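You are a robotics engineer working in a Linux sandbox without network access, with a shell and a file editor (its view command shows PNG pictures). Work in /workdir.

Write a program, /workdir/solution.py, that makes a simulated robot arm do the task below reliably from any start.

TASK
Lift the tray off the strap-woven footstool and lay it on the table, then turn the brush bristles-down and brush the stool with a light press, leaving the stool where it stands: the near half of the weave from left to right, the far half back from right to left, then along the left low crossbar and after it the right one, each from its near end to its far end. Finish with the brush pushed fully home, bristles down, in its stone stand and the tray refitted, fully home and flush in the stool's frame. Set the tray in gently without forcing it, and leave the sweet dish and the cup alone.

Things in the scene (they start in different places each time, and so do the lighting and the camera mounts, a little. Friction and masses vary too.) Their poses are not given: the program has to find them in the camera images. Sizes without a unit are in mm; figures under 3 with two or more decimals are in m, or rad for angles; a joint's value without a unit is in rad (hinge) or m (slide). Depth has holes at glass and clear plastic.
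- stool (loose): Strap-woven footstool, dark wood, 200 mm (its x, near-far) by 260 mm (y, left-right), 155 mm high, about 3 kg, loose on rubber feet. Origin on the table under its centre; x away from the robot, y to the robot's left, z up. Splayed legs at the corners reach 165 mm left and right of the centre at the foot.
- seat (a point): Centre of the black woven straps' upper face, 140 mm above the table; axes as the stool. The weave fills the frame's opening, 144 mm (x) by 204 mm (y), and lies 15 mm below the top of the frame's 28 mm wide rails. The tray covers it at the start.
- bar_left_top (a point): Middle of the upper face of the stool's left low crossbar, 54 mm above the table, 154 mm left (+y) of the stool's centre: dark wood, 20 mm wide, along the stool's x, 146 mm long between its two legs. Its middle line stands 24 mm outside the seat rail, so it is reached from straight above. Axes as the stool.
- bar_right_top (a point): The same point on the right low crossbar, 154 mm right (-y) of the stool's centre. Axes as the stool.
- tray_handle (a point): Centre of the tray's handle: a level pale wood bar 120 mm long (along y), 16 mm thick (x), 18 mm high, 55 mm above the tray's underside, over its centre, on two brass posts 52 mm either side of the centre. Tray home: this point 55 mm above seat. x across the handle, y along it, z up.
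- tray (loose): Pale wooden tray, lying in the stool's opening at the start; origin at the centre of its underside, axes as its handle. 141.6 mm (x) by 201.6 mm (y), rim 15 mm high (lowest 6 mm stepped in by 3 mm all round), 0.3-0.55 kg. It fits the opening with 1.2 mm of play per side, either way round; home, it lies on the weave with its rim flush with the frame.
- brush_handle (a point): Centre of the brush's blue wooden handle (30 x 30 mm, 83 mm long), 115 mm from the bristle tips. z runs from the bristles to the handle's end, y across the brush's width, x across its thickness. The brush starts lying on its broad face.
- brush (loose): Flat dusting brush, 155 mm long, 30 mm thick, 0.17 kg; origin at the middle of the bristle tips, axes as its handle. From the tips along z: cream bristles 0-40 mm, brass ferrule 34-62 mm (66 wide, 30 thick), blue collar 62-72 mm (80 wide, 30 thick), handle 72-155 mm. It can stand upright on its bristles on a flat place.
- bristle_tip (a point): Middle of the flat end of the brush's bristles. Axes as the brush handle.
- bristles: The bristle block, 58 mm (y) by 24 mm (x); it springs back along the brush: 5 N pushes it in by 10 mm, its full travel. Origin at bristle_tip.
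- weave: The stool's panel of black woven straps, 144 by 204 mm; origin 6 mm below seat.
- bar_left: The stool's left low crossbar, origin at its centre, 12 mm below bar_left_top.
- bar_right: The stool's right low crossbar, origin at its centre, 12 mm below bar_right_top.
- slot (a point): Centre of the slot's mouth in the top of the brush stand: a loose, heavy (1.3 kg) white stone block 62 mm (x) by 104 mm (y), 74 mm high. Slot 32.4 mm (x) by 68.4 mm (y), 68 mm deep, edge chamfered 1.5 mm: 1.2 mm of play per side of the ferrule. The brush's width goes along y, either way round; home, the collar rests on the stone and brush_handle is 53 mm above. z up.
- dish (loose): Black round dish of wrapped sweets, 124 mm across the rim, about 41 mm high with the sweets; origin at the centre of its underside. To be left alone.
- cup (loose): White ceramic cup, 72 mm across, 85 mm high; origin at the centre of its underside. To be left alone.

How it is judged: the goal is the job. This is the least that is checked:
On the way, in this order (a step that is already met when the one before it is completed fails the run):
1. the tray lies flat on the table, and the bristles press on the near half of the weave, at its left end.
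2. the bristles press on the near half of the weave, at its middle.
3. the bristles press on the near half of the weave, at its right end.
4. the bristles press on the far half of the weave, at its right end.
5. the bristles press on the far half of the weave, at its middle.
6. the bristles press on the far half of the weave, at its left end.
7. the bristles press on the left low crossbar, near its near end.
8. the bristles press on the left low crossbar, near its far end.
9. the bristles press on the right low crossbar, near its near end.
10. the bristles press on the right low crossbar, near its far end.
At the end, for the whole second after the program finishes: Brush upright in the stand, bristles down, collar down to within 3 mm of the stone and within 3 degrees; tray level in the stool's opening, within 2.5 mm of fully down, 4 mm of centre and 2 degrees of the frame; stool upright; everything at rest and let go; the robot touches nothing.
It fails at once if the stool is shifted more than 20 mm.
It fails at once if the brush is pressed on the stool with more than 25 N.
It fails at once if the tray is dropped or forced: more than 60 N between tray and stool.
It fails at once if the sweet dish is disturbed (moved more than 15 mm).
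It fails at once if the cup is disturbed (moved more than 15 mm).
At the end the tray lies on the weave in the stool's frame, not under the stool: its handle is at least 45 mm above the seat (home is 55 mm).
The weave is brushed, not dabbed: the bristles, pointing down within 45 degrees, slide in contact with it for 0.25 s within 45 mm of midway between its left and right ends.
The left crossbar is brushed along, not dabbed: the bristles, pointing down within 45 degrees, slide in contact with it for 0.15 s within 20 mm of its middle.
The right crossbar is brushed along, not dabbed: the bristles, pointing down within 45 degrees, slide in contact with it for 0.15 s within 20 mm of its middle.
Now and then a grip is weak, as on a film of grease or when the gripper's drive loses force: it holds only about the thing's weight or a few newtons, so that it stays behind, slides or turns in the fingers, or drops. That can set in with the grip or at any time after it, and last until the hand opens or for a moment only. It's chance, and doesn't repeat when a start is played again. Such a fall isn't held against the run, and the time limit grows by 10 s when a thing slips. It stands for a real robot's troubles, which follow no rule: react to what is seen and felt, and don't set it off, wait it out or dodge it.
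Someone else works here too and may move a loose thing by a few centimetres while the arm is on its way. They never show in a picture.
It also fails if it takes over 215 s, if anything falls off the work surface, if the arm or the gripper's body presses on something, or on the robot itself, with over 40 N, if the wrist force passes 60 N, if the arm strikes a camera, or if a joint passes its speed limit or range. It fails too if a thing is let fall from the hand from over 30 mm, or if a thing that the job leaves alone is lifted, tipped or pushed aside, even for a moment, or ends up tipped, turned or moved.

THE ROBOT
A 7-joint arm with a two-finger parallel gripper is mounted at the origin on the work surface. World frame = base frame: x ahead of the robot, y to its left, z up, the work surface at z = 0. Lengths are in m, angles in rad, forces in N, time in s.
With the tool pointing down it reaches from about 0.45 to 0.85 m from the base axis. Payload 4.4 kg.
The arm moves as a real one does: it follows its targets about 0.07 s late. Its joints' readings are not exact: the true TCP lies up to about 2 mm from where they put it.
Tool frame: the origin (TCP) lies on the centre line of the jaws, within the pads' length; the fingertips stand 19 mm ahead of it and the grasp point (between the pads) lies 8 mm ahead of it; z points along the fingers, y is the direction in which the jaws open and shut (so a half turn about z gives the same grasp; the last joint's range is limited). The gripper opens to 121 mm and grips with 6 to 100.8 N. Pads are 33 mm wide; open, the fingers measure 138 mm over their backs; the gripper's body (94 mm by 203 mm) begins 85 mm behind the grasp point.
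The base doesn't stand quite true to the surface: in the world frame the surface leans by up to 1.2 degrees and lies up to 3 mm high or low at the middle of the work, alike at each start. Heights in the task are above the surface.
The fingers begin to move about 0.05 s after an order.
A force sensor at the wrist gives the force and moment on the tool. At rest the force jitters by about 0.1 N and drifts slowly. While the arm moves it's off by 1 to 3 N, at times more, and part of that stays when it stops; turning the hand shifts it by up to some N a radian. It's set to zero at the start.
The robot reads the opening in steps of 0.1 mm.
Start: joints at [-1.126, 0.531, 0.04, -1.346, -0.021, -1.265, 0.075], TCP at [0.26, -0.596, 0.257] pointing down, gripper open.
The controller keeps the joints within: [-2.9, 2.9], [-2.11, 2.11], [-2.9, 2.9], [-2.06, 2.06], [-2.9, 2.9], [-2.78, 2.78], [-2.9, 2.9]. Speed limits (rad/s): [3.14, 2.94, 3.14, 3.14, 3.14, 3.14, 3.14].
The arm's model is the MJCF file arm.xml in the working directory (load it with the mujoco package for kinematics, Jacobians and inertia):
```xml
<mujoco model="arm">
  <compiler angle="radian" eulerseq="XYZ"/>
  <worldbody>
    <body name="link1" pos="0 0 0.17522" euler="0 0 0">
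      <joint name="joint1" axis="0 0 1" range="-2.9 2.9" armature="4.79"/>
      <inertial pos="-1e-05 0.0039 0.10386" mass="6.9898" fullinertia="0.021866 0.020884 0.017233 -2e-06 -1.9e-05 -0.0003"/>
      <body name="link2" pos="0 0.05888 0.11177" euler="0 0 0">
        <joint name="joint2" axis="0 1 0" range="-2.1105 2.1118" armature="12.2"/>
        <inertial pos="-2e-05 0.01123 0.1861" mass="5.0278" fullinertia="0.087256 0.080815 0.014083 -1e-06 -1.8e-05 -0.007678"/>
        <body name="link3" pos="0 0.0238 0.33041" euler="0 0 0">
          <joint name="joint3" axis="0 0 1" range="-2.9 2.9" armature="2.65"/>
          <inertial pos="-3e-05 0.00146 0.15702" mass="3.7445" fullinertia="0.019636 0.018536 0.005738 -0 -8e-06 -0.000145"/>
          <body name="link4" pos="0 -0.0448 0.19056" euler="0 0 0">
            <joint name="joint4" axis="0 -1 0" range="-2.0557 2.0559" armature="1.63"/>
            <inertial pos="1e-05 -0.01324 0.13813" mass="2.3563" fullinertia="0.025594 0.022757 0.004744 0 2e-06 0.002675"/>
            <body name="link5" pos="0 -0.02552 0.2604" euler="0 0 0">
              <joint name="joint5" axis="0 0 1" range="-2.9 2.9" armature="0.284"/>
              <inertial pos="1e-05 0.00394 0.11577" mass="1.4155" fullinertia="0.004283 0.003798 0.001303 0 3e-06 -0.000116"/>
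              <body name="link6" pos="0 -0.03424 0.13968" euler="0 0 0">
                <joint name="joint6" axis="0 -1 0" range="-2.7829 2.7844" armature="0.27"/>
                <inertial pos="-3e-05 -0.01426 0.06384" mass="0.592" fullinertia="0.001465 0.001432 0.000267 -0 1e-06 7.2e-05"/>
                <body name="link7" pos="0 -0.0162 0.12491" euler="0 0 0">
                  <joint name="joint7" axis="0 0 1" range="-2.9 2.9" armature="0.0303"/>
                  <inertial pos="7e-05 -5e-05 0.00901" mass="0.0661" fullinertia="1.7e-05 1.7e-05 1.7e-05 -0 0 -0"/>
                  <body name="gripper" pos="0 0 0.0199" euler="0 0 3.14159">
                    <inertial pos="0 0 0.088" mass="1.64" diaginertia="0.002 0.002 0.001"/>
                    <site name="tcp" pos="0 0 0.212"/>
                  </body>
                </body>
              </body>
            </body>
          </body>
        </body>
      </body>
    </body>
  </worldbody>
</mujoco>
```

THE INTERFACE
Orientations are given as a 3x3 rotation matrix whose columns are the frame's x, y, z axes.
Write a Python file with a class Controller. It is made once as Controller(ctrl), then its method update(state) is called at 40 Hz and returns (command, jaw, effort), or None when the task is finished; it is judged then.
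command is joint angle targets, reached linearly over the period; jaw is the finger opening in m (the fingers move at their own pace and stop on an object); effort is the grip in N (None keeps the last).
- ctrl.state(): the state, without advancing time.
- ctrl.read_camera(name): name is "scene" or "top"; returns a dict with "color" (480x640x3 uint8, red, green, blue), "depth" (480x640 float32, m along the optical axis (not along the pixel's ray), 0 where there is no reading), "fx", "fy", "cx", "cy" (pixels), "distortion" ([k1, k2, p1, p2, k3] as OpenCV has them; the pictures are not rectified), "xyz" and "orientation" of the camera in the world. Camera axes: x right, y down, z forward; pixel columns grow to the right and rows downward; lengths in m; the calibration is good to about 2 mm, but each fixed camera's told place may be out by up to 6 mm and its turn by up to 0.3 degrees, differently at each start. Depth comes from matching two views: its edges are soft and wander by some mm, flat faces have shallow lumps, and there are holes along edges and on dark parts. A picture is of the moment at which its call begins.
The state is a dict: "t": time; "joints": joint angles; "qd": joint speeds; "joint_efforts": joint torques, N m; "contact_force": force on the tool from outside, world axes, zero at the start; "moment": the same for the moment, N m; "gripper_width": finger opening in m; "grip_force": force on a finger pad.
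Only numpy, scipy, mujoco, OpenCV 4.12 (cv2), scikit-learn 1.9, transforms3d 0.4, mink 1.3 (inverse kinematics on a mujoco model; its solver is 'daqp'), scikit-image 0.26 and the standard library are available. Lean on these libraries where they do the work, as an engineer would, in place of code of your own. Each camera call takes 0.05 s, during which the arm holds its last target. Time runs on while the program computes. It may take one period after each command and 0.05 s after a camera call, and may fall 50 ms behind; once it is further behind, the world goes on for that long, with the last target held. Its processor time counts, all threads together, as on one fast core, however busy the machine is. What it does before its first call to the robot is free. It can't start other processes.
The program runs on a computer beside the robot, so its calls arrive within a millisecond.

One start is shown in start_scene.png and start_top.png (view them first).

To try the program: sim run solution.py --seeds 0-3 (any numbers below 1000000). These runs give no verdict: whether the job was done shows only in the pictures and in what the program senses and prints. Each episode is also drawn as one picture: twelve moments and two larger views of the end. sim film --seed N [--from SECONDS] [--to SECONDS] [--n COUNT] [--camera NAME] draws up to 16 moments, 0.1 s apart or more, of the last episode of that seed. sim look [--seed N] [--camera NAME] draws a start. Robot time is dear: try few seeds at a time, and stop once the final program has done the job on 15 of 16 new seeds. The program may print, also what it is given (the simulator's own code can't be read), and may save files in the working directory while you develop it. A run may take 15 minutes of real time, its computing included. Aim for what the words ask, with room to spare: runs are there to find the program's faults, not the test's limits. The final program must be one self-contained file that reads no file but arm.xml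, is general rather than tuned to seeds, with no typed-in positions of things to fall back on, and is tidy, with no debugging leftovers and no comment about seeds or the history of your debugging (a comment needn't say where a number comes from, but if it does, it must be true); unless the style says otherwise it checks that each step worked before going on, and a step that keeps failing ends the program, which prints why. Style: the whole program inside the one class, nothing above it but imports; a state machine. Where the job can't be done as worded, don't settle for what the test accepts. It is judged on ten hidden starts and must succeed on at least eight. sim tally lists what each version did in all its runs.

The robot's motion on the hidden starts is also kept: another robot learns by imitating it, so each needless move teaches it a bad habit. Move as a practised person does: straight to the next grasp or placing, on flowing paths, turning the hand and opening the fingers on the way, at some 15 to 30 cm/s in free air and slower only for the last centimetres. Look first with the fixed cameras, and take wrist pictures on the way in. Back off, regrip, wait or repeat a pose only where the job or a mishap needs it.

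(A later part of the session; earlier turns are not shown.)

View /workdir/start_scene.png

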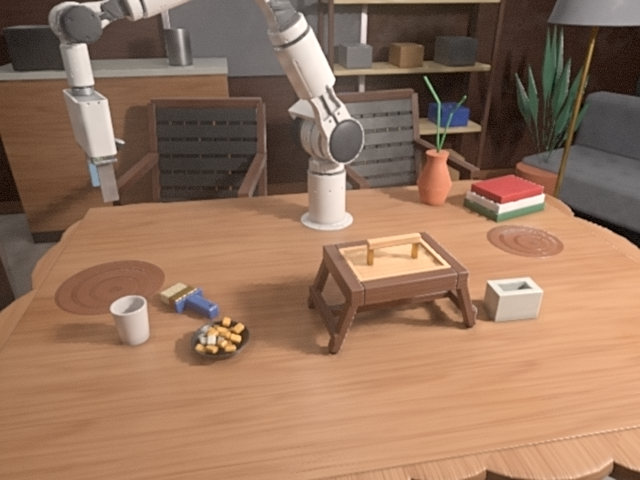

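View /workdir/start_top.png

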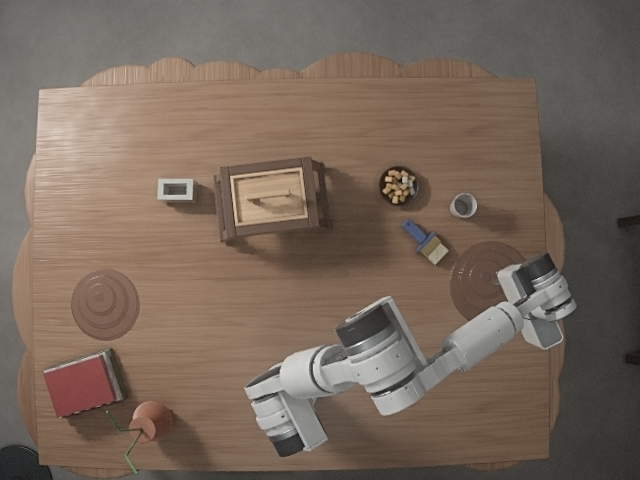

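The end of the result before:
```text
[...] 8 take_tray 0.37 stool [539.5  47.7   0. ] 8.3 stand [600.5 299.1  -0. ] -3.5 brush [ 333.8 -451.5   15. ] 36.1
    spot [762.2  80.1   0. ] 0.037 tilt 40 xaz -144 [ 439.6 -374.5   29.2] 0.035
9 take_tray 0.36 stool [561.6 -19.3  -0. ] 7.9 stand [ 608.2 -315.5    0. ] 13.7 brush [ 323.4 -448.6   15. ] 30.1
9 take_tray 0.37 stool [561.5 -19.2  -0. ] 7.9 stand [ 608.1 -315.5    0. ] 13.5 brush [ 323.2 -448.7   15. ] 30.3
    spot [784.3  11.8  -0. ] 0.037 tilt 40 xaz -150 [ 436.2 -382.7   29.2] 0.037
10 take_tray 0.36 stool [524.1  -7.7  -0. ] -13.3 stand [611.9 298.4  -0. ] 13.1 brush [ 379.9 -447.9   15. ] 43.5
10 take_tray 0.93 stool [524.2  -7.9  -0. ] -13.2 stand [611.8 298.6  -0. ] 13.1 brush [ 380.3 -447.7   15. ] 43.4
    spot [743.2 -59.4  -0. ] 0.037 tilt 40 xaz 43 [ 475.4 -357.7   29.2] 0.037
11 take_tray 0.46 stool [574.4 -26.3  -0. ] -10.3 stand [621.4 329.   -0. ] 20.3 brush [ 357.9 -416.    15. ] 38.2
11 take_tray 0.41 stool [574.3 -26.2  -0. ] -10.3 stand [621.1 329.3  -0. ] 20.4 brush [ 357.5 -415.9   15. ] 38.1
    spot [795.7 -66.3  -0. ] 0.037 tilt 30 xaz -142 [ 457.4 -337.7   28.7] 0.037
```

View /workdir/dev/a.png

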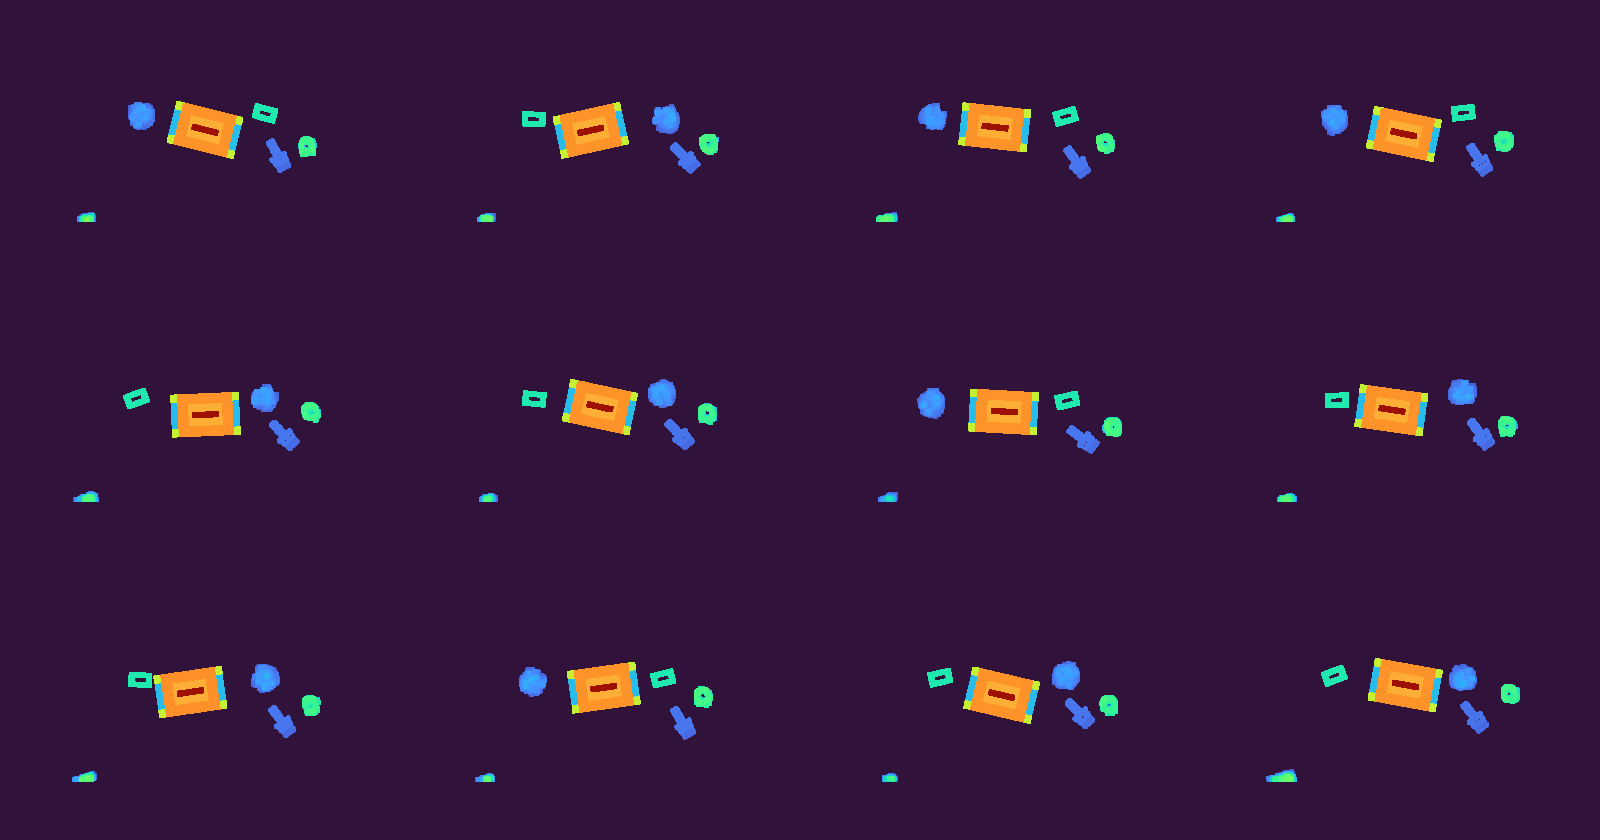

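```bash
cd /workdir; mkdir -p logs; cat > dev/wrap.py <<'E'


import pickle, time, os
_Base = Controller
class Controller(_Base):
    def __init__(s, ctrl):
        class Spy:
            def state(_): return ctrl.state()
            def read_camera(_, n):
                st = ctrl.state(); r = ctrl.read_camera(n)
                s.frames.append(dict(n=n, st=st, raw=r, state=s.state, pose=dict(s.pose), base=s.base.copy(), held=s.held, grip=s.grip, lev=dict(s.levellers), clutter=s.clutter))
                return r
        super().__init__(Spy()); s.frames = []; s.log = []; s.notes = []; s.last = None
        s.path = '/workdir/logs/r%d.pkl' % len(os.listdir('/workdir/logs')); print(s.path)
    def refine(s, views, name, guess, leeway, *a):
        p, q = super().refine(views, name, guess, leeway, *a)
        s.notes.append('%.2f %s fit %s d=%s a=%.1f q=%.2f' % (s.sensed['t'], s.state, name, np.round((p - guess)[:3, 3] * 1e3, 1), np.degrees(s.gap(p, guess)[1]), q))
        return p, q
    def lower(s, floor, *a, **k):
        r = yield from super().lower(floor, *a, **k)
        s.notes.append('%.2f %s LOWER %s off floor %s' % (s.sensed['t'], s.state, r, np.round((s.hand() - floor)[:3, 3] * 1e3, 1)))
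        return r
    def close_on(s, *a):
        g = s.goal.copy()
        yield from super().close_on(*a)
        s.notes.append('%.2f %s CLOSED w=%.1f shift %s' % (s.sensed['t'], s.state, s.sensed['gripper_width'] * 1e3, np.round((s.goal - g)[:3, 3] * 1e3, 1)))
    def inject(s, st): pass
    def update(s, st):
        t = time.process_time()
        try:
            s.inject(st)
            r = super().update(st)
        except Exception:
            s.dump(); raise
        if s.state != s.last: s.notes.append('%.2f ===== %s' % (st['t'], s.state)); s.last = s.state
        s.log.append(dict(st, state=s.state, hand=s.hand(), cmd=None if r is None else r[0], cpu=time.process_time() - t, stalled=s.stalled))
        if r is None: s.dump()
        elif len(s.log) % 200 == 0: pickle.dump((s.log, [], s.notes), open(s.path, 'wb'))
        return r
    def dump(s): pickle.dump((s.log, s.frames, s.notes), open(s.path, 'wb'))
E
cat > dev/go.sh <<'E'
cd /workdir; cat solution.py dev/wrap.py $2 > dev/dbg.py; sim run dev/dbg.py --seeds $1
E
cat > dev/notes.py <<'E'
import pickle,sys
print('\n'.join(n for n in pickle.load(open(f'/workdir/logs/r{sys.argv[1]}.pkl','rb'))[2] if 'survey fit' not in n))
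E
bash dev/go.sh 0; python dev/notes.py 0
```

```text
seed 0: ran (64.43 s, 1.03 s of it while the program computed)
  peaks (forces smoothed over 0.04 s; joint_speed as a share of its limit): {'wrist_N': 14.21, 'joint_speed': 0.57}
  printed:
    /workdir/logs/r0.pkl
    4.9 s, take_tray: bumped into something
    Done after 63.0 s.
seed 0 drawn, picture: /workdir/pics/film_14_0.png
1 run
0.00 ===== survey
0.46 ===== take_tray
3.43 take_tray fit hand d=[-2.3  0.2  2.9] a=0.0 q=0.78
3.53 take_tray fit stool d=[ 0.5 -0.4 -0. ] a=0.1 q=0.88
3.56 take_tray fit stool d=[-0.4  0.3 -0. ] a=0.1 q=0.90
3.56 take_tray fit tray d=[0.9 1.9 0. ] a=0.0 q=0.84
4.88 ===== recover
6.36 recover fit hand d=[-0.4 -0.6 -0.3] a=0.0 q=0.79
6.51 recover fit stool d=[ 0.3 -0.2 -0. ] a=0.1 q=0.87
6.53 recover fit stool d=[-0.3  0.3 -0. ] a=0.1 q=0.87
6.56 recover fit stand d=[-0.1  0.  -0. ] a=0.5 q=0.94
6.58 recover fit stand d=[ 0. -0. -0.] a=0.0 q=0.93
6.58 recover fit tray d=[ 6.  -1.1 -0.9] a=0.5 q=0.83
6.58 recover fit tray d=[1.  2.4 1.5] a=3.4 q=0.57
6.58 recover fit tray d=[1.4 5.6 2.8] a=4.9 q=0.52
6.58 recover fit tray d=[7.3 0.8 3.3] a=5.4 q=0.56
6.58 recover fit tray d=[5.8 1.9 4.3] a=5.5 q=0.50
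6.58 recover fit tray d=[-4.1  3.4 -0.4] a=5.4 q=0.54
6.58 recover fit tray d=[-0.   0.   0.1] a=0.1 q=0.85
7.08 recover fit brush d=[-2.4 -1.4 -2.1] a=2.7 q=0.86
7.08 recover fit brush d=[-1.9  4.7  3.7] a=3.0 q=0.85
7.08 recover fit brush d=[-4.7  4.2  2.6] a=2.8 q=0.87
7.08 recover fit brush d=[-9.6 13.9  2.8] a=12.6 q=0.68
7.08 recover fit brush d=[-9.7  2.2 -0. ] a=20.7 q=0.80
7.08 recover fit brush d=[-2.6 -9.9 -2. ] a=8.0 q=0.60
7.08 recover fit brush d=[-0.4 -0.4 -0.1] a=0.3 q=0.87
7.08 recover fit brush d=[ 2.8  1.7 -0. ] a=0.8 q=0.83
7.33 ===== take_tray
7.96 take_tray fit hand d=[ 0.3  0.9 -0.3] a=0.0 q=0.86
8.06 take_tray fit stool d=[ 0.4 -0.3 -0. ] a=0.1 q=0.87
8.08 take_tray fit stool d=[-0.4  0.3 -0. ] a=0.1 q=0.88
8.08 take_tray fit tray d=[0.1 0.3 0. ] a=0.3 q=0.82
9.48 take_tray CLOSED w=15.7 shift [-0.4  0.1  0. ]
9.96 ===== lay_tray
11.81 lay_tray fit hand d=[ 2.  -0.2  1.1] a=0.0 q=0.76
11.91 lay_tray fit tray d=[-0.1 -0.7 -0.6] a=0.4 q=0.81
12.96 lay_tray LOWER True off floor [0.2 0.  5.9]
13.63 ===== take_brush
15.96 take_brush fit hand d=[-0.5 -1.3 -0.8] a=0.0 q=0.71
16.06 take_brush fit brush d=[ 4.2  4.1 -0. ] a=1.7 q=0.63
16.08 take_brush fit brush d=[-0.6 -2.1 -0. ] a=0.9 q=0.72
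17.36 take_brush CLOSED w=29.8 shift [0. 0. 0.]
17.36 ===== stand_brush
19.16 stand_brush fit hand d=[ 0.2  0.5 -2.1] a=0.0 q=0.72
19.26 stand_brush fit brush d=[2.6 1.4 4.1] a=2.1 q=0.75
21.08 stand_brush fit hand d=[-1.9  0.   1.9] a=0.0 q=0.77
21.16 stand_brush fit brush d=[-2.1  2.6 -0.1] a=5.0 q=0.78
21.51 stand_brush CLOSED w=29.8 shift [0. 0. 0.]
21.76 ===== sweep
24.28 sweep fit hand d=[1.4 0.8 0.2] a=0.0 q=0.85
24.38 sweep fit brush d=[-0.5 -2.  -2.4] a=1.8 q=0.83
24.43 sweep fit stool d=[ 1.1 -0.7 -0. ] a=0.0 q=0.84
24.46 sweep fit stool d=[-0.3  0.3 -0. ] a=0.1 q=0.86
30.66 sweep fit hand d=[-0.5  0.6 -0.1] a=0.0 q=0.81
30.76 sweep fit brush d=[-2.  -8.2 -0.4] a=7.5 q=0.82
30.81 sweep fit stool d=[ 0.3 -0.2 -0. ] a=0.1 q=0.84
30.83 sweep fit stool d=[-0.4  0.4 -0. ] a=0.0 q=0.85
36.26 sweep fit hand d=[-1.1 -2.3 -0.5] a=0.0 q=0.91
36.36 sweep fit brush d=[ 0.8  3.4 -0.5] a=0.4 q=0.79
36.41 sweep fit stool d=[ 0.2 -0.3 -0. ] a=0.1 q=0.83
36.43 sweep fit stool d=[-0.3  0.4 -0. ] a=0.0 q=0.84
40.06 ===== stow_brush
41.88 stow_brush fit hand d=[ 1.3 -0.3 -0.3] a=0.0 q=0.85
41.98 stow_brush fit brush d=[ 3.6 -1.   2.2] a=2.9 q=0.87
42.03 stow_brush fit stand d=[-0.1 -0.1 -0. ] a=0.5 q=0.91
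42.06 stow_brush fit stand d=[ 0.1 -0.1 -0. ] a=0.1 q=0.90
43.33 stow_brush LOWER False off floor [ 0.  -0.   4.6]
45.56 stow_brush LOWER True off floor [ 0.  -0.1  6.1]
46.21 ===== take_tray
48.01 take_tray fit hand d=[0.1 0.3 2. ] a=0.0 q=0.75
48.11 take_tray fit tray d=[-1.2 -0.3  0. ] a=0.6 q=0.65
48.13 take_tray fit tray d=[ 2.1 -0.2  0. ] a=0.1 q=0.86
49.58 take_tray CLOSED w=15.7 shift [0. 0. 0.]
50.08 ===== fit_tray
51.91 fit_tray fit hand d=[-0.4  2.3 -0.9] a=0.0 q=0.82
52.01 fit_tray fit tray d=[-0.3 -1.4 -0.2] a=0.3 q=0.66
52.06 fit_tray fit stool d=[ 0.7 -0.4 -0. ] a=0.0 q=0.85
52.08 fit_tray fit stool d=[-0.3  0.3 -0. ] a=0.1 q=0.86
53.28 fit_tray LOWER True off floor [ 0.2  0.  13.6]
57.76 fit_tray LOWER True off floor [ 0.  -0.1 11.8]
61.61 fit_tray LOWER True off floor [0.  0.1 3.7]
61.93 ===== finish
62.81 finish fit hand d=[-1.  -2.   0.1] a=0.0 q=0.84
62.91 finish fit stool d=[-0.3 -0.1 -0. ] a=0.2 q=0.87
62.93 finish fit stool d=[-0.4  0.3 -0. ] a=0.1 q=0.88
62.93 finish fit tray d=[2.1 1.3 0. ] a=0.8 q=0.82
62.98 finish fit stand d=[-0.4  0.3  0. ] a=0.7 q=0.94
63.01 finish fit stand d=[-0.  -0.5  0. ] a=0.1 q=0.95
63.01 finish fit brush d=[ 0.3 -0.3 -0.9] a=1.5 q=0.88
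```

View /workdir/pics/film_14_0.png

```bash
cd /workdir; cat > dev/tr.py <<'E'
import pickle,sys,numpy as np
np.set_printoptions(precision=1,suppress=True,linewidth=200)
L=pickle.load(open(f'/workdir/logs/r{sys.argv[1]}.pkl','rb'))[0]
for a in sys.argv[2:]:
  t0,t1,k=map(float,a.split(','))
  for s in [s for s in L if t0<=s['t']<=t1][::int(k)]:
    print('%.2f'%s['t'],s['state'][:7],s['hand'][:3,3]*1e3,'F',s['contact_force'],'M',s['moment']*100,'w%.1f g%.0f'%(s['gripper_width']*1e3,s['grip_force']))
  print()
E
python dev/tr.py 0 4.2,5.2,1 8.8,9.7,2 12.5,13.2,1 25,36,6 52.8,54.3,2
```

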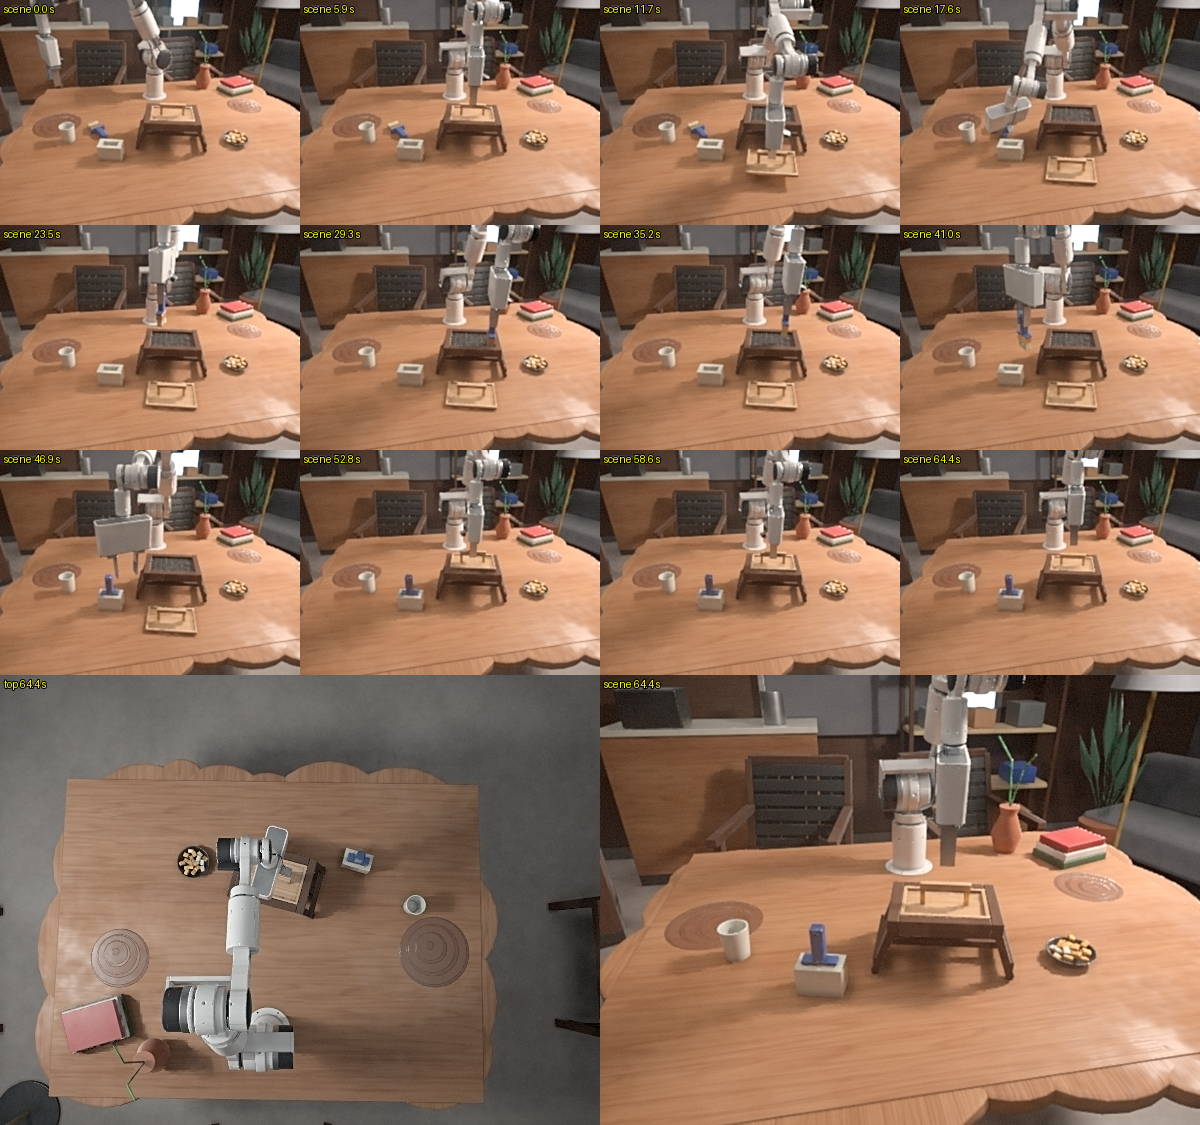

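```text
4.21 take_tr [552.2 -23.9 211.2] F [ 1.9 -0.7  0. ] M [-1.5 -6.7  0.8] w69.9 g0
4.23 take_tr [552.2 -23.8 209.8] F [ 1.3 -1.3  0.1] M [-2.  -5.8  0.5] w69.9 g0
4.26 take_tr [552.3 -23.8 208.5] F [ 1.6 -1.3  0.5] M [-1.9 -6.2 -0.2] w69.9 g0
4.28 take_tr [552.4 -23.7 207.3] F [ 1.3 -0.6 -0.2] M [-1.2 -5.4 -0.1] w69.9 g0
4.31 take_tr [552.4 -23.7 206. ] F [ 1.3 -0.5 -0.7] M [-2.6 -5.2  0.1] w69.9 g0
4.33 take_tr [552.5 -23.7 204.8] F [ 0.6 -0.5 -0.2] M [-1.1 -3.9 -1. ] w69.9 g0
4.36 take_tr [552.5 -23.6 203.5] F [ 0.8 -0.7 -1. ] M [-2.1 -3.  -0.7] w69.9 g0
4.38 take_tr [552.5 -23.6 202.2] F [-0.1 -0.  -0.5] M [-2.3 -3.5 -0.8] w69.9 g0
4.41 take_tr [552.5 -23.6 201. ] F [ 0.3  0.1 -0.3] M [-1.3 -4.3  0.5] w69.9 g0
4.43 take_tr [552.4 -23.6 199.8] F [ 0.5 -0.4 -0.6] M [-2.  -4.3  1. ] w69.9 g0
4.46 take_tr [552.3 -23.6 198.8] F [ 1.7 -0.2 -1.2] M [-1.7 -5.3  0.3] w69.9 g0
4.48 take_tr [552.3 -23.6 197.9] F [ 1.  -0.2 -1. ] M [-2.2 -4.6  0. ] w69.9 g0
4.51 take_tr [552.2 -23.5 197.3] F [ 1.3 -0.7 -0.8] M [-2.7 -5.1 -0.7] w69.9 g0
4.53 take_tr [552.2 -23.5 196.9] F [ 1.2 -0.3 -0.8] M [-2.6 -4.5 -0.2] w68.8 g0
4.56 take_tr [552.2 -23.5 196.7] F [ 1.2 -0.3 -0.6] M [-2.7 -4.4  0.8] w66.4 g0
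4.58 take_tr [552.2 -23.5 196.7] F [ 1.2 -0.6 -0.2] M [-2.8 -5.7  0.3] w63.3 g0
4.61 take_tr [552.2 -23.5 196.7] F [ 1.1 -0.6  0.3] M [-2.5 -5.2  0.6] w59.8 g0
4.63 take_tr [552.2 -23.5 196.7] F [ 1.1 -0.5 -0. ] M [-2.7 -3.8 -0.6] w56.0 g0
4.66 take_tr [552.2 -23.5 196.7] F [ 1.1 -0.7  0.3] M [-2.6 -5.1  0.4] w52.2 g0
4.68 take_tr [552.2 -23.5 196.7] F [ 0.8 -0.8  0.2] M [-2.2 -4.1 -0. ] w48.1 g0
4.71 take_tr [552.2 -23.5 196.7] F [ 1.  -0.7  0.2] M [-2.1 -5.3 -0.3] w44.1 g0
4.73 take_tr [552.2 -23.5 196.7] F [ 1.  -0.7  0. ] M [-2.2 -4.2 -0.2] w40.0 g0
4.76 take_tr [552.2 -23.5 196.7] F [ 1.  -0.7 -0. ] M [-2.1 -4.4  0.6] w36.0 g0
4.78 take_tr [552.2 -23.5 196.7] F [ 1.  -0.6 -0.1] M [-1.7 -5.5 -0.2] w31.7 g0
4.81 take_tr [552.2 -23.5 196.7] F [ 0.9 -0.7  0.1] M [-2.2 -4.3 -0.1] w27.6 g0
4.83 take_tr [552.2 -23.5 196.7] F [ 2.5 -0.8  0.5] M [17.9 44.7  4.5] w23.5 g3
4.86 take_tr [551.6 -23.3 196.6] F [-13.9   3.4  13.1] M [121.8 387.4  14.5] w19.5 g9
4.88 recover [549.9 -22.9 196.5] F [-14.2   3.1  12.4] M [ 71.6 214.9  33.6] w16.1 g14
4.91 recover [549.8 -22.9 196.6] F [-5.3 -0.6  4.9] M [ 12.5 155.7  27.9] w16.1 g12
4.93 recover [549.8 -22.9 196.6] F [-5.3  0.5  3.2] M [ 30.  154.1  27.1] w16.1 g12
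4.96 recover [549.8 -22.9 196.6] F [-2.9 -0.3  0.2] M [12.7 93.5 27. ] w16.1 g12
4.98 recover [549.7 -22.8 196.6] F [ 0.1  0.3 -3.8] M [31.5 33.8 24.9] w16.1 g12
5.01 recover [549.4 -22.7 196.8] F [ 0.7  0.1 -4.4] M [22.4 16.4 14.6] w16.1 g12
5.03 recover [548.9 -22.5 197.1] F [ 1.1 -1.  -5.1] M [-9.6  4.9  3.2] w15.9 g12
5.06 recover [548.5 -22.4 197.5] F [ 1.4 -0.6 -4.9] M [ 11.2 -19.3   1.5] w15.9 g12
5.08 recover [548.  -22.3 198. ] F [ 1. -1. -5.] M [ -8.9 -17.6  11.6] w15.9 g12
5.11 recover [547.8 -22.2 198.5] F [ 1.  -1.1 -4.7] M [-10.6 -36.   16.4] w15.9 g12
5.13 recover [547.8 -22.2 198.9] F [ 1.7 -1.1 -4.6] M [ -7.7 -46.4  13.4] w15.9 g12
5.16 recover [547.7 -22.2 199.2] F [ 0.5 -1.  -0.1] M [-2.7 -5.9  0. ] w17.2 g0
5.18 recover [547.5 -22.2 199.3] F [ 0.6 -1.2 -0.4] M [-2.6 -0.4 -0.7] w19.6 g0

8.81 take_tr [551.7 -22.9 203.9] F [ 1.5 -0.4 -0.6] M [-1.8 -5.3 -0.2] w69.9 g0
8.86 take_tr [551.7 -22.9 201.4] F [ 0.5 -0.5 -1.1] M [-1.9 -6.3  0.5] w69.9 g0
8.91 take_tr [551.6 -22.9 198.9] F [ 0.9 -1.1 -0.3] M [-3.3 -5.4 -0.2] w69.9 g0
8.96 take_tr [551.5 -22.9 197. ] F [ 0.6 -1.4 -0.7] M [-2.9 -4.3 -0.8] w69.9 g0
9.01 take_tr [551.4 -22.9 196. ] F [ 0.9 -0.8 -0.1] M [-3.9 -4.   0.8] w68.8 g0
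9.06 take_tr [551.4 -22.9 195.8] F [ 0.6 -0.9 -0.2] M [-3.3 -3.8 -0.7] w63.3 g0
9.11 take_tr [551.4 -22.9 195.8] F [ 0.6 -1.  -0.1] M [-4.2 -5.3  0.3] w56.0 g0
9.16 take_tr [551.4 -22.9 195.8] F [ 0.8 -0.8 -0.1] M [-4.4 -4.4 -0.6] w48.1 g0
9.21 take_tr [551.4 -22.9 195.8] F [ 0.6 -1.  -0.1] M [-4.3 -4.8  0.1] w40.0 g0
9.26 take_tr [551.4 -22.9 195.8] F [ 0.7 -0.9 -0. ] M [-4.1 -5.2 -0.9] w31.7 g0
9.31 take_tr [551.4 -22.9 195.8] F [ 0.8 -1.   0. ] M [-3.5 -4.8  0.3] w23.5 g0
9.36 take_tr [549.9 -22.6 195.7] F [-10.1   2.8   6.7] M [ 47.8 214.1  33. ] w16.2 g12
9.41 take_tr [549.6 -22.5 195.7] F [-4.6  2.6  1.8] M [ 76.1 133.7  75.3] w15.7 g70
9.46 take_tr [549.6 -22.5 195.7] F [-4.   2.8  3.1] M [ 83.2 123.5  74.9] w15.7 g70
9.51 take_tr [549.6 -22.5 195.7] F [-3.7  2.8  2.5] M [ 82.6 116.6  73.9] w15.7 g70
9.56 take_tr [549.6 -22.5 195.7] F [-3.   2.7  0.3] M [ 78.8 102.   73.6] w15.7 g70
9.61 take_tr [549.5 -22.5 195.8] F [-2.9  2.2 -3.2] M [ 73.2 110.6  65.5] w15.7 g70
9.66 take_tr [549.1 -22.5 196.4] F [-1.3 -0.6 -6.1] M [14.3 70.1 26.2] w15.7 g70

12.51 lay_tra [768.9 -78.2  62.9] F [ 1.   0.3 -4.8] M [-3.4 -4.3  0.4] w15.7 g70
12.53 lay_tra [768.8 -78.3  62.5] F [ 1.   0.2 -4.2] M [-4.2 -1.7  0.3] w15.7 g70
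12.56 lay_tra [768.8 -78.4  62.3] F [ 1.1 -0.1 -4.3] M [-3.6 -2.5  0.2] w15.7 g70
12.58 lay_tra [768.9 -78.5  62.2] F [ 1.2 -0.3 -4.3] M [-3.9 -2.2  0.2] w15.7 g70
12.61 lay_tra [769.  -78.6  62. ] F [ 1.  -0.1 -3.9] M [-4.5 -3.1  0.2] w15.7 g70
12.63 lay_tra [769.1 -78.6  61.9] F [ 0.9 -0.3 -3.6] M [-4.4 -4.8 -0.5] w15.7 g70
12.66 lay_tra [769.1 -78.7  61.7] F [ 1.4 -0.6 -3.7] M [-4.9 -5.1  0.3] w15.7 g70
12.68 lay_tra [769.2 -78.7  61.4] F [ 1.1 -0.8 -4.1] M [-4.7 -5.7 -0.2] w15.7 g70
12.71 lay_tra [769.2 -78.7  61.1] F [ 1.1 -0.8 -3.8] M [-4.2 -5.   1.3] w15.7 g70
12.73 lay_tra [769.2 -78.7  60.7] F [ 1.  -0.7 -3.9] M [-4.4 -5.3 -0.3] w15.7 g70
12.76 lay_tra [769.2 -78.7  60.3] F [ 0.9 -0.4 -3.8] M [-3.  -4.7  0.8] w15.7 g70
12.78 lay_tra [769.2 -78.7  60. ] F [ 0.8 -0.2 -3.9] M [-2.9 -5.   0.3] w15.7 g70
12.81 lay_tra [769.1 -78.7  59.5] F [ 1.2 -0.  -4.1] M [-4.  -4.3  0.5] w15.7 g70
12.83 lay_tra [769.1 -78.7  59.1] F [ 0.9 -0.3 -3.8] M [-3.6 -4.2  0.7] w15.7 g70
12.86 lay_tra [769.1 -78.7  58.7] F [ 1.  -0.5 -4.3] M [-4.2 -4.5 -0.3] w15.7 g70
12.88 lay_tra [769.  -78.7  58.3] F [ 0.8 -0.4 -3.9] M [-3.3 -4.3  0.1] w15.7 g70
12.91 lay_tra [769.  -78.7  57.9] F [ 1.4 -0.4 -3.2] M [-6.2  0.7 -0.1] w15.7 g70
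12.93 lay_tra [769.1 -78.7  57.6] F [ 1.8 -0.  -1. ] M [-7.9  6.5 -0.8] w15.7 g70
12.96 lay_tra [769.2 -78.7  57.4] F [2.  0.1 1.3] M [-3.9 22.3 -2.3] w15.7 g70
12.98 lay_tra [769.3 -78.7  57.3] F [1.9 0.1 3. ] M [ 1.4 33.1 -2.3] w15.7 g70
13.01 lay_tra [769.3 -78.7  57.2] F [ 2.  -0.1  3.7] M [-1.3 41.1 -1. ] w15.7 g70
13.03 lay_tra [769.4 -78.8  57.1] F [ 1.4 -0.8 -0.4] M [-2.9 -6.1 -0.2] w16.9 g0
13.06 lay_tra [769.5 -78.8  57.1] F [ 1.4 -0.7  0.2] M [-4.1 -5.7 -0.3] w19.3 g0
13.08 lay_tra [769.5 -78.9  57. ] F [ 1.6 -0.6  0. ] M [-2.8 -5.8  0.4] w22.4 g0
13.11 lay_tra [769.5 -78.9  57. ] F [ 1.4 -0.6 -0. ] M [-4.7 -5.1  0.7] w25.8 g0
13.13 lay_tra [769.4 -78.9  56.9] F [ 1.2 -0.6  0.2] M [-3.3 -4.8  0.5] w29.6 g0
13.16 lay_tra [769.4 -78.9  56.9] F [ 1.3 -0.7  0.2] M [-3.7 -4.5  0.2] w33.6 g0
13.18 lay_tra [769.3 -78.9  56.9] F [ 1.2 -0.6  0. ] M [-4.1 -4.2  0.5] w37.5 g0

25.01 sweep [537.9  71.6 274.4] F [ 0.8 -0.6 -2.2] M [ 6.5 -6.9 -0.1] w29.8 g70
25.16 sweep [538.3  71.6 273.8] F [ 1.1 -1.1 -1.3] M [ 5.5 -8.   0.1] w29.8 g70
25.31 sweep [538.2  71.6 269.1] F [ 0.8 -0.8 -1.3] M [ 4.3 -6.   0.5] w29.8 g70
25.46 sweep [538.2  71.4 264. ] F [0.9 0.  0.2] M [ 12.3 -13.6   0.8] w29.8 g70
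25.61 sweep [538.1  70.8 263.1] F [1.9 0.6 1.2] M [ 34.3 -20.5   0.2] w29.8 g70
25.76 sweep [535.1  59.4 262.6] F [1.2 1.6 3. ] M [ 32.7 -23.3  -0.1] w29.8 g70
25.91 sweep [530.2  39.3 263.3] F [1.6 0.1 1.7] M [ 21.9 -19.6   1.4] w29.8 g70
26.06 sweep [525.6  20.4 263.5] F [ 0.3 -0.7  1.7] M [ 22.7 -18.2   1.1] w29.8 g70
26.21 sweep [521.1   2.2 263.3] F [ 0.9 -0.7  0. ] M [ 22.8 -17.9   0.9] w29.8 g70
26.36 sweep [516.5 -16.1 263.3] F [ 1.1 -1.5  1.1] M [ 22.3 -19.5   0.2] w29.8 g70
26.51 sweep [511.9 -34.5 263.3] F [1.7 0.9 1.5] M [ 23.9 -19.7   0.9] w29.8 g70
26.66 sweep [507.4 -52.9 263.3] F [1.1 2.2 2. ] M [ 24.6 -19.7   0.6] w29.8 g70
26.81 sweep [502.8 -71.4 263.3] F [ 0.  -0.4  0.4] M [ 23.1 -19.6   1. ] w29.8 g70
26.96 sweep [498.6 -88.3 263.3] F [ 0.7 -1.7  1.8] M [ 10.1 -15.7   0.6] w29.8 g70
27.11 sweep [497.4 -93.3 263.3] F [0.3 0.1 0.8] M [16.6 16.9 -0.5] w29.8 g70
27.26 sweep [506.5 -94.7 264.2] F [ 0.2 -0.   0.4] M [11.3 24.1 -0.2] w29.8 g70
27.41 sweep [524.9 -98.7 263.2] F [ 0.2 -0.6  1.1] M [ 9.7 14.5  0.1] w29.8 g70
27.56 sweep [ 542.4 -103.1  262.6] F [ 0.1 -0.1  1.1] M [ 8.5 19.5  0.1] w29.8 g70
27.71 sweep [ 559.5 -107.3  262.5] F [ 0.2 -0.3  2.2] M [ 5.1 10.1 -0.1] w29.8 g70
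27.86 sweep [ 567.8 -109.4  261.8] F [ 0.6 -0.8  1.8] M [ 3.  12.8  0.3] w29.8 g70
28.01 sweep [ 568.6 -105.7  262.8] F [ 0.7 -2.4  1.4] M [-36.2   0.8   0.2] w29.8 g70
28.16 sweep [572.9 -88.4 264.1] F [ 1.8 -1.3  0.3] M [-18.9  -2.8   0.3] w29.8 g70
28.31 sweep [577.8 -68.  263.9] F [ 0.3 -0.5  0.9] M [-14.2  -4.2   0.2] w29.8 g70
28.46 sweep [582.4 -49.3 263.4] F [-0.7 -2.3  0.8] M [-15.8  -3.4  -0.2] w29.8 g70
28.61 sweep [586.9 -31.1 263.3] F [ 1.2 -1.8  0. ] M [-16.8  -4.4  -0.1] w29.8 g70
28.76 sweep [591.5 -12.8 263.3] F [ 0.2 -1.2  1.5] M [-17.3  -3.7  -0.1] w29.8 g70
28.91 sweep [596.    5.6 263.3] F [ 0.7 -1.6  1.3] M [-18.8  -4.   -0.7] w29.8 g70
29.06 sweep [600.6  24.1 263.3] F [ 1.2 -0.6  2.3] M [-17.2  -3.9  -0.6] w29.8 g70
29.21 sweep [605.2  42.5 263.2] F [ 0.9 -2.7  1.4] M [-13.9  -5.   -0.9] w29.8 g70
29.36 sweep [608.   54.6 262.8] F [ 0.9 -0.2  1.7] M [ -3.  -11.   -0.8] w29.8 g70
29.51 sweep [607.8  55.2 265.5] F [ 1.1  0.5 -1.9] M [  7.4 -31.2   1.1] w29.8 g70
29.66 sweep [607.2  54.8 283.3] F [ 1.2 -0.4 -3.1] M [ 4.7 -6.  -0.7] w29.8 g70
29.81 sweep [608.3  54.8 302.5] F [1.  0.9 0.1] M [ 6.  -8.1  0.4] w29.8 g70
29.96 sweep [606.   56.8 305.9] F [ 2.5 -1.1 -2.4] M [-12.1 -17.5   0.7] w29.8 g70
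30.11 sweep [593.9  74.5 309.2] F [ 0.5 -2.2 -0.9] M [ -8.8 -16.1   1. ] w29.8 g70
30.26 sweep [574.1 105.1 314. ] F [ 1.3  0.8 -2.6] M [ 7.7 -3.7 -0.2] w29.8 g70
30.41 sweep [557.6 131.5 315.5] F [ 1.6  0.4 -1.6] M [21.1  6.4 -0. ] w29.8 g70
30.56 sweep [552.  141.4 314.3] F [ 0.5 -0.2 -1.3] M [14.6 -2.8 -0.1] w29.8 g70
30.76 sweep [551.5 141.7 307.7] F [ 0.4 -0.1 -1.2] M [ 3.  -2.5  0.5] w29.8 g70
30.91 sweep [551.8 141.4 301.6] F [ 0.9 -1.1 -1.3] M [ 3.  -6.1  0.2] w29.8 g70
31.06 sweep [552.  141.  292.8] F [ 0.8 -0.6 -1.6] M [ 4.8 -6.5 -0.2] w29.8 g70
31.21 sweep [552.  140.7 281.7] F [ 1.3 -0.5 -1.5] M [ 4.3 -6.3 -0.3] w29.8 g70
31.36 sweep [552.1 141.3 272. ] F [ 0.7 -0.4 -1.2] M [ 5.6 -6.5  0.8] w29.8 g70
31.51 sweep [552.3 141.8 255. ] F [-0.1 -0.2  0. ] M [ 6.9 -6.3  0.7] w29.8 g70
31.66 sweep [551.8 141.7 232.2] F [ 1.6  0.3 -1.8] M [ 5.8 -6.3 -0.5] w29.8 g70
31.81 sweep [551.8 141.8 209.9] F [ 1.6 -0.5 -1.5] M [ 6.2 -6.7  0.1] w29.8 g70
31.96 sweep [551.2 141.6 191.3] F [ 0.2  0.1 -3.7] M [ 6.4 -6.2  0. ] w29.8 g70
32.11 sweep [551.8 141.7 187.6] F [ 1.1 -0.2 -1.6] M [ 6.6 -7.5  0.4] w29.8 g70
32.26 sweep [552.4 141.8 184.5] F [ 1.4 -0.3 -2.1] M [ 5.1 -5.9  0.5] w29.8 g70
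32.41 sweep [552.2 141.6 179. ] F [ 1.2  0.  -0. ] M [  5.9 -16.5   0.4] w29.8 g70
32.56 sweep [552.2 141.6 177.1] F [ 1.3 -0.5  1. ] M [  2.6 -23.6   0.2] w29.8 g70
32.71 sweep [555.7 141.3 177.3] F [-0.2 -0.3  1.7] M [12.7 26.5 -1.3] w29.8 g70
32.86 sweep [567.1 138.5 177. ] F [ 0.2 -0.7  0.5] M [13.7 15.  -0.2] w29.8 g70
33.01 sweep [578.4 135.  176.6] F [-0.3 -0.6  1.3] M [13.2 15.3 -0.1] w29.8 g70
33.16 sweep [589.6 132.  176.9] F [1.6 0.4 1.2] M [12.  14.9 -1. ] w29.8 g70
33.31 sweep [600.7 129.2 177. ] F [0.6 0.6 0.9] M [12.3 13.8 -0.8] w29.8 g70
33.46 sweep [611.7 126.4 177. ] F [0.5 0.7 0.9] M [11.4 16.1 -0.7] w29.8 g70
33.61 sweep [622.5 124.1 176.9] F [1.6 0.1 1.6] M [10.4 10.4  0.3] w29.8 g70
33.76 sweep [626.7 122.9 176.2] F [-2.4  1.   2.2] M [ 47.7 102.3 -11.9] w29.8 g70
33.91 sweep [626.7 122.8 181.2] F [ 0.4 -0.7 -2. ] M [26.4 28.3 -3.8] w29.8 g70
34.06 sweep [627.7 122.9 205.4] F [ 2.3 -1.2 -1.4] M [ 8.7 -9.5  0.8] w29.8 g70
34.21 sweep [628.3 122.9 235.2] F [ 0.4 -0.6 -2.3] M [ 5.9 -5.5 -0.1] w29.8 g70
34.36 sweep [628.3 122.9 263.5] F [ 1.7 -0.5 -1.5] M [ 5.3 -7.2 -0.6] w29.8 g70
34.51 sweep [628.4 122.8 290.8] F [1.2 0.5 0.3] M [ 5.8 -5.2 -0.5] w29.8 g70
34.66 sweep [628.4 122.7 304.7] F [1.2 0.6 0.1] M [ 14.  -11.7   0.4] w29.8 g70
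34.81 sweep [622.5 114.3 304.5] F [ 2.   2.6 -2. ] M [ 26.8 -16.8  -0.6] w29.8 g70
34.96 sweep [608.   88.5 307. ] F [ 0.7 -0.9 -2. ] M [ 16.  -11.5   0.7] w29.8 g70
35.11 sweep [589.8  53.7 310.7] F [ 2.7 -1.6 -1.4] M [ 6.2 -6.9  0. ] w29.8 g70
35.26 sweep [571.4  18.7 312.5] F [ 1.1 -2.8 -0.4] M [ 4.9 -6.3 -0.3] w29.8 g70
35.41 sweep [553.1 -15.9 313.6] F [ 0.6 -0.1 -3.2] M [ 5.6 -6.6 -0.2] w29.8 g70
35.56 sweep [534.8 -50.5 314.2] F [ 2.6 -2.1 -1.1] M [ 6.4 -7.6  0.2] w29.8 g70
35.71 sweep [516.5 -85.1 314.5] F [ 0.3  0.2 -2.3] M [ 6.9 -6.5  0.2] w29.8 g70
35.86 sweep [ 498.2 -119.6  314.6] F [ 0.1  0.9 -1.9] M [ 3.  -5.2  0.1] w29.8 g70

52.81 fit_tra [552.2 -21.4 212.4] F [-1.8 -3.4 -4.1] M [-9.9  3.5  3. ] w15.7 g70
52.86 fit_tra [552.2 -21.4 211.6] F [-1.3 -3.3 -4.1] M [-10.4   3.4   4.5] w15.7 g70
52.91 fit_tra [552.1 -21.4 210.9] F [-1.9 -3.9 -4. ] M [-9.8  3.4  3.4] w15.7 g70
52.96 fit_tra [552.1 -21.4 210.1] F [-1.9 -3.7 -3.7] M [-10.1   4.7   3.6] w15.7 g70
53.01 fit_tra [552.1 -21.4 209.4] F [-2.1 -3.2 -3.9] M [-9.3  4.2  3. ] w15.7 g70
53.06 fit_tra [552.1 -21.4 208.6] F [-1.9 -3.4 -3.9] M [-10.2   5.7   3.9] w15.7 g70
53.11 fit_tra [552.1 -21.3 207.8] F [-2.5 -3.2 -3.7] M [-9.9  4.1  3.9] w15.7 g70
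53.16 fit_tra [552.1 -21.3 207.1] F [-2.  -3.2 -3.4] M [-8.4  4.2  3.5] w15.7 g70
53.21 fit_tra [552.1 -21.3 206.4] F [-1.8 -3.3 -3. ] M [-12.6   5.4   3.5] w15.7 g70
53.26 fit_tra [552.2 -21.3 205.7] F [-2.7 -3.  -0.4] M [-28.4   5.4   1.1] w15.7 g70
53.31 fit_tra [552.3 -21.3 205.3] F [-4.3 -2.1  6.9] M [-31.3  41.1  -1.8] w15.7 g70
53.36 fit_tra [552.3 -21.3 205.3] F [-4.6 -2.   7.7] M [-28.8  48.5  -2.2] w15.7 g70
53.41 fit_tra [552.3 -21.3 205.3] F [-4.6 -1.8  7.6] M [-29.2  46.   -1.8] w15.7 g70
53.46 fit_tra [552.3 -21.3 205.4] F [-3.2 -2.5  3.4] M [-40.9  12.7  -1.1] w15.7 g70
53.51 fit_tra [552.3 -21.3 205.5] F [-2.  -3.6  0.1] M [-60.  -10.7   0.6] w15.7 g70
53.56 fit_tra [552.3 -21.4 205.7] F [-1.5 -3.8 -0.7] M [-52.7 -19.3   5.3] w15.7 g70
53.61 fit_tra [552.3 -21.4 205.7] F [-1.3 -3.5 -1. ] M [-46.7 -25.9   8.3] w15.7 g70
53.66 fit_tra [552.2 -21.5 205.8] F [-1.1 -3.3 -1.2] M [-43.3 -27.    9.5] w15.7 g70
53.71 fit_tra [552.2 -21.5 205.8] F [-1.4 -3.3 -1.5] M [-40.2 -25.9   9.3] w15.7 g70
53.76 fit_tra [552.1 -21.5 205.9] F [-1.4 -3.4 -1.8] M [-37.2 -22.    8.6] w15.7 g70
53.81 fit_tra [552.  -21.4 206. ] F [-1.7 -3.6 -2.2] M [-37.2 -16.2   6.2] w15.7 g70
53.86 fit_tra [552.  -21.4 206. ] F [-1.8 -3.7 -2.4] M [-32.7 -13.    6.7] w15.7 g70
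53.91 fit_tra [551.9 -21.2 206.1] F [-2.3 -3.6 -3. ] M [-22.4   9.5   0.7] w15.7 g70
53.96 fit_tra [551.8 -20.8 206.1] F [-2.4 -3.7 -3.8] M [-16.2  10.8   1.6] w15.7 g70
54.01 fit_tra [552.  -20.2 206.3] F [-2.3 -3.4 -3.9] M [-12.7   6.4   3. ] w15.7 g70
54.06 fit_tra [552.3 -19.6 206.4] F [-2.1 -3.5 -3.4] M [-12.7   5.6   3.9] w15.7 g70
54.11 fit_tra [552.6 -18.8 206.6] F [-1.7 -5.8 -3.7] M [-68.6   5.7  15.5] w15.7 g70
54.16 fit_tra [552.8 -18.6 206.8] F [-2.3 -8.  -3. ] M [-131.5   16.6   27.1] w15.7 g70
54.21 fit_tra [552.9 -18.5 206.9] F [-2.4 -8.  -3. ] M [-136.2   16.8   29. ] w15.7 g70
54.26 fit_tra [552.9 -18.6 206.9] F [-2.3 -6.7 -3.4] M [-103.4   19.6   25.2] w15.7 g70
```

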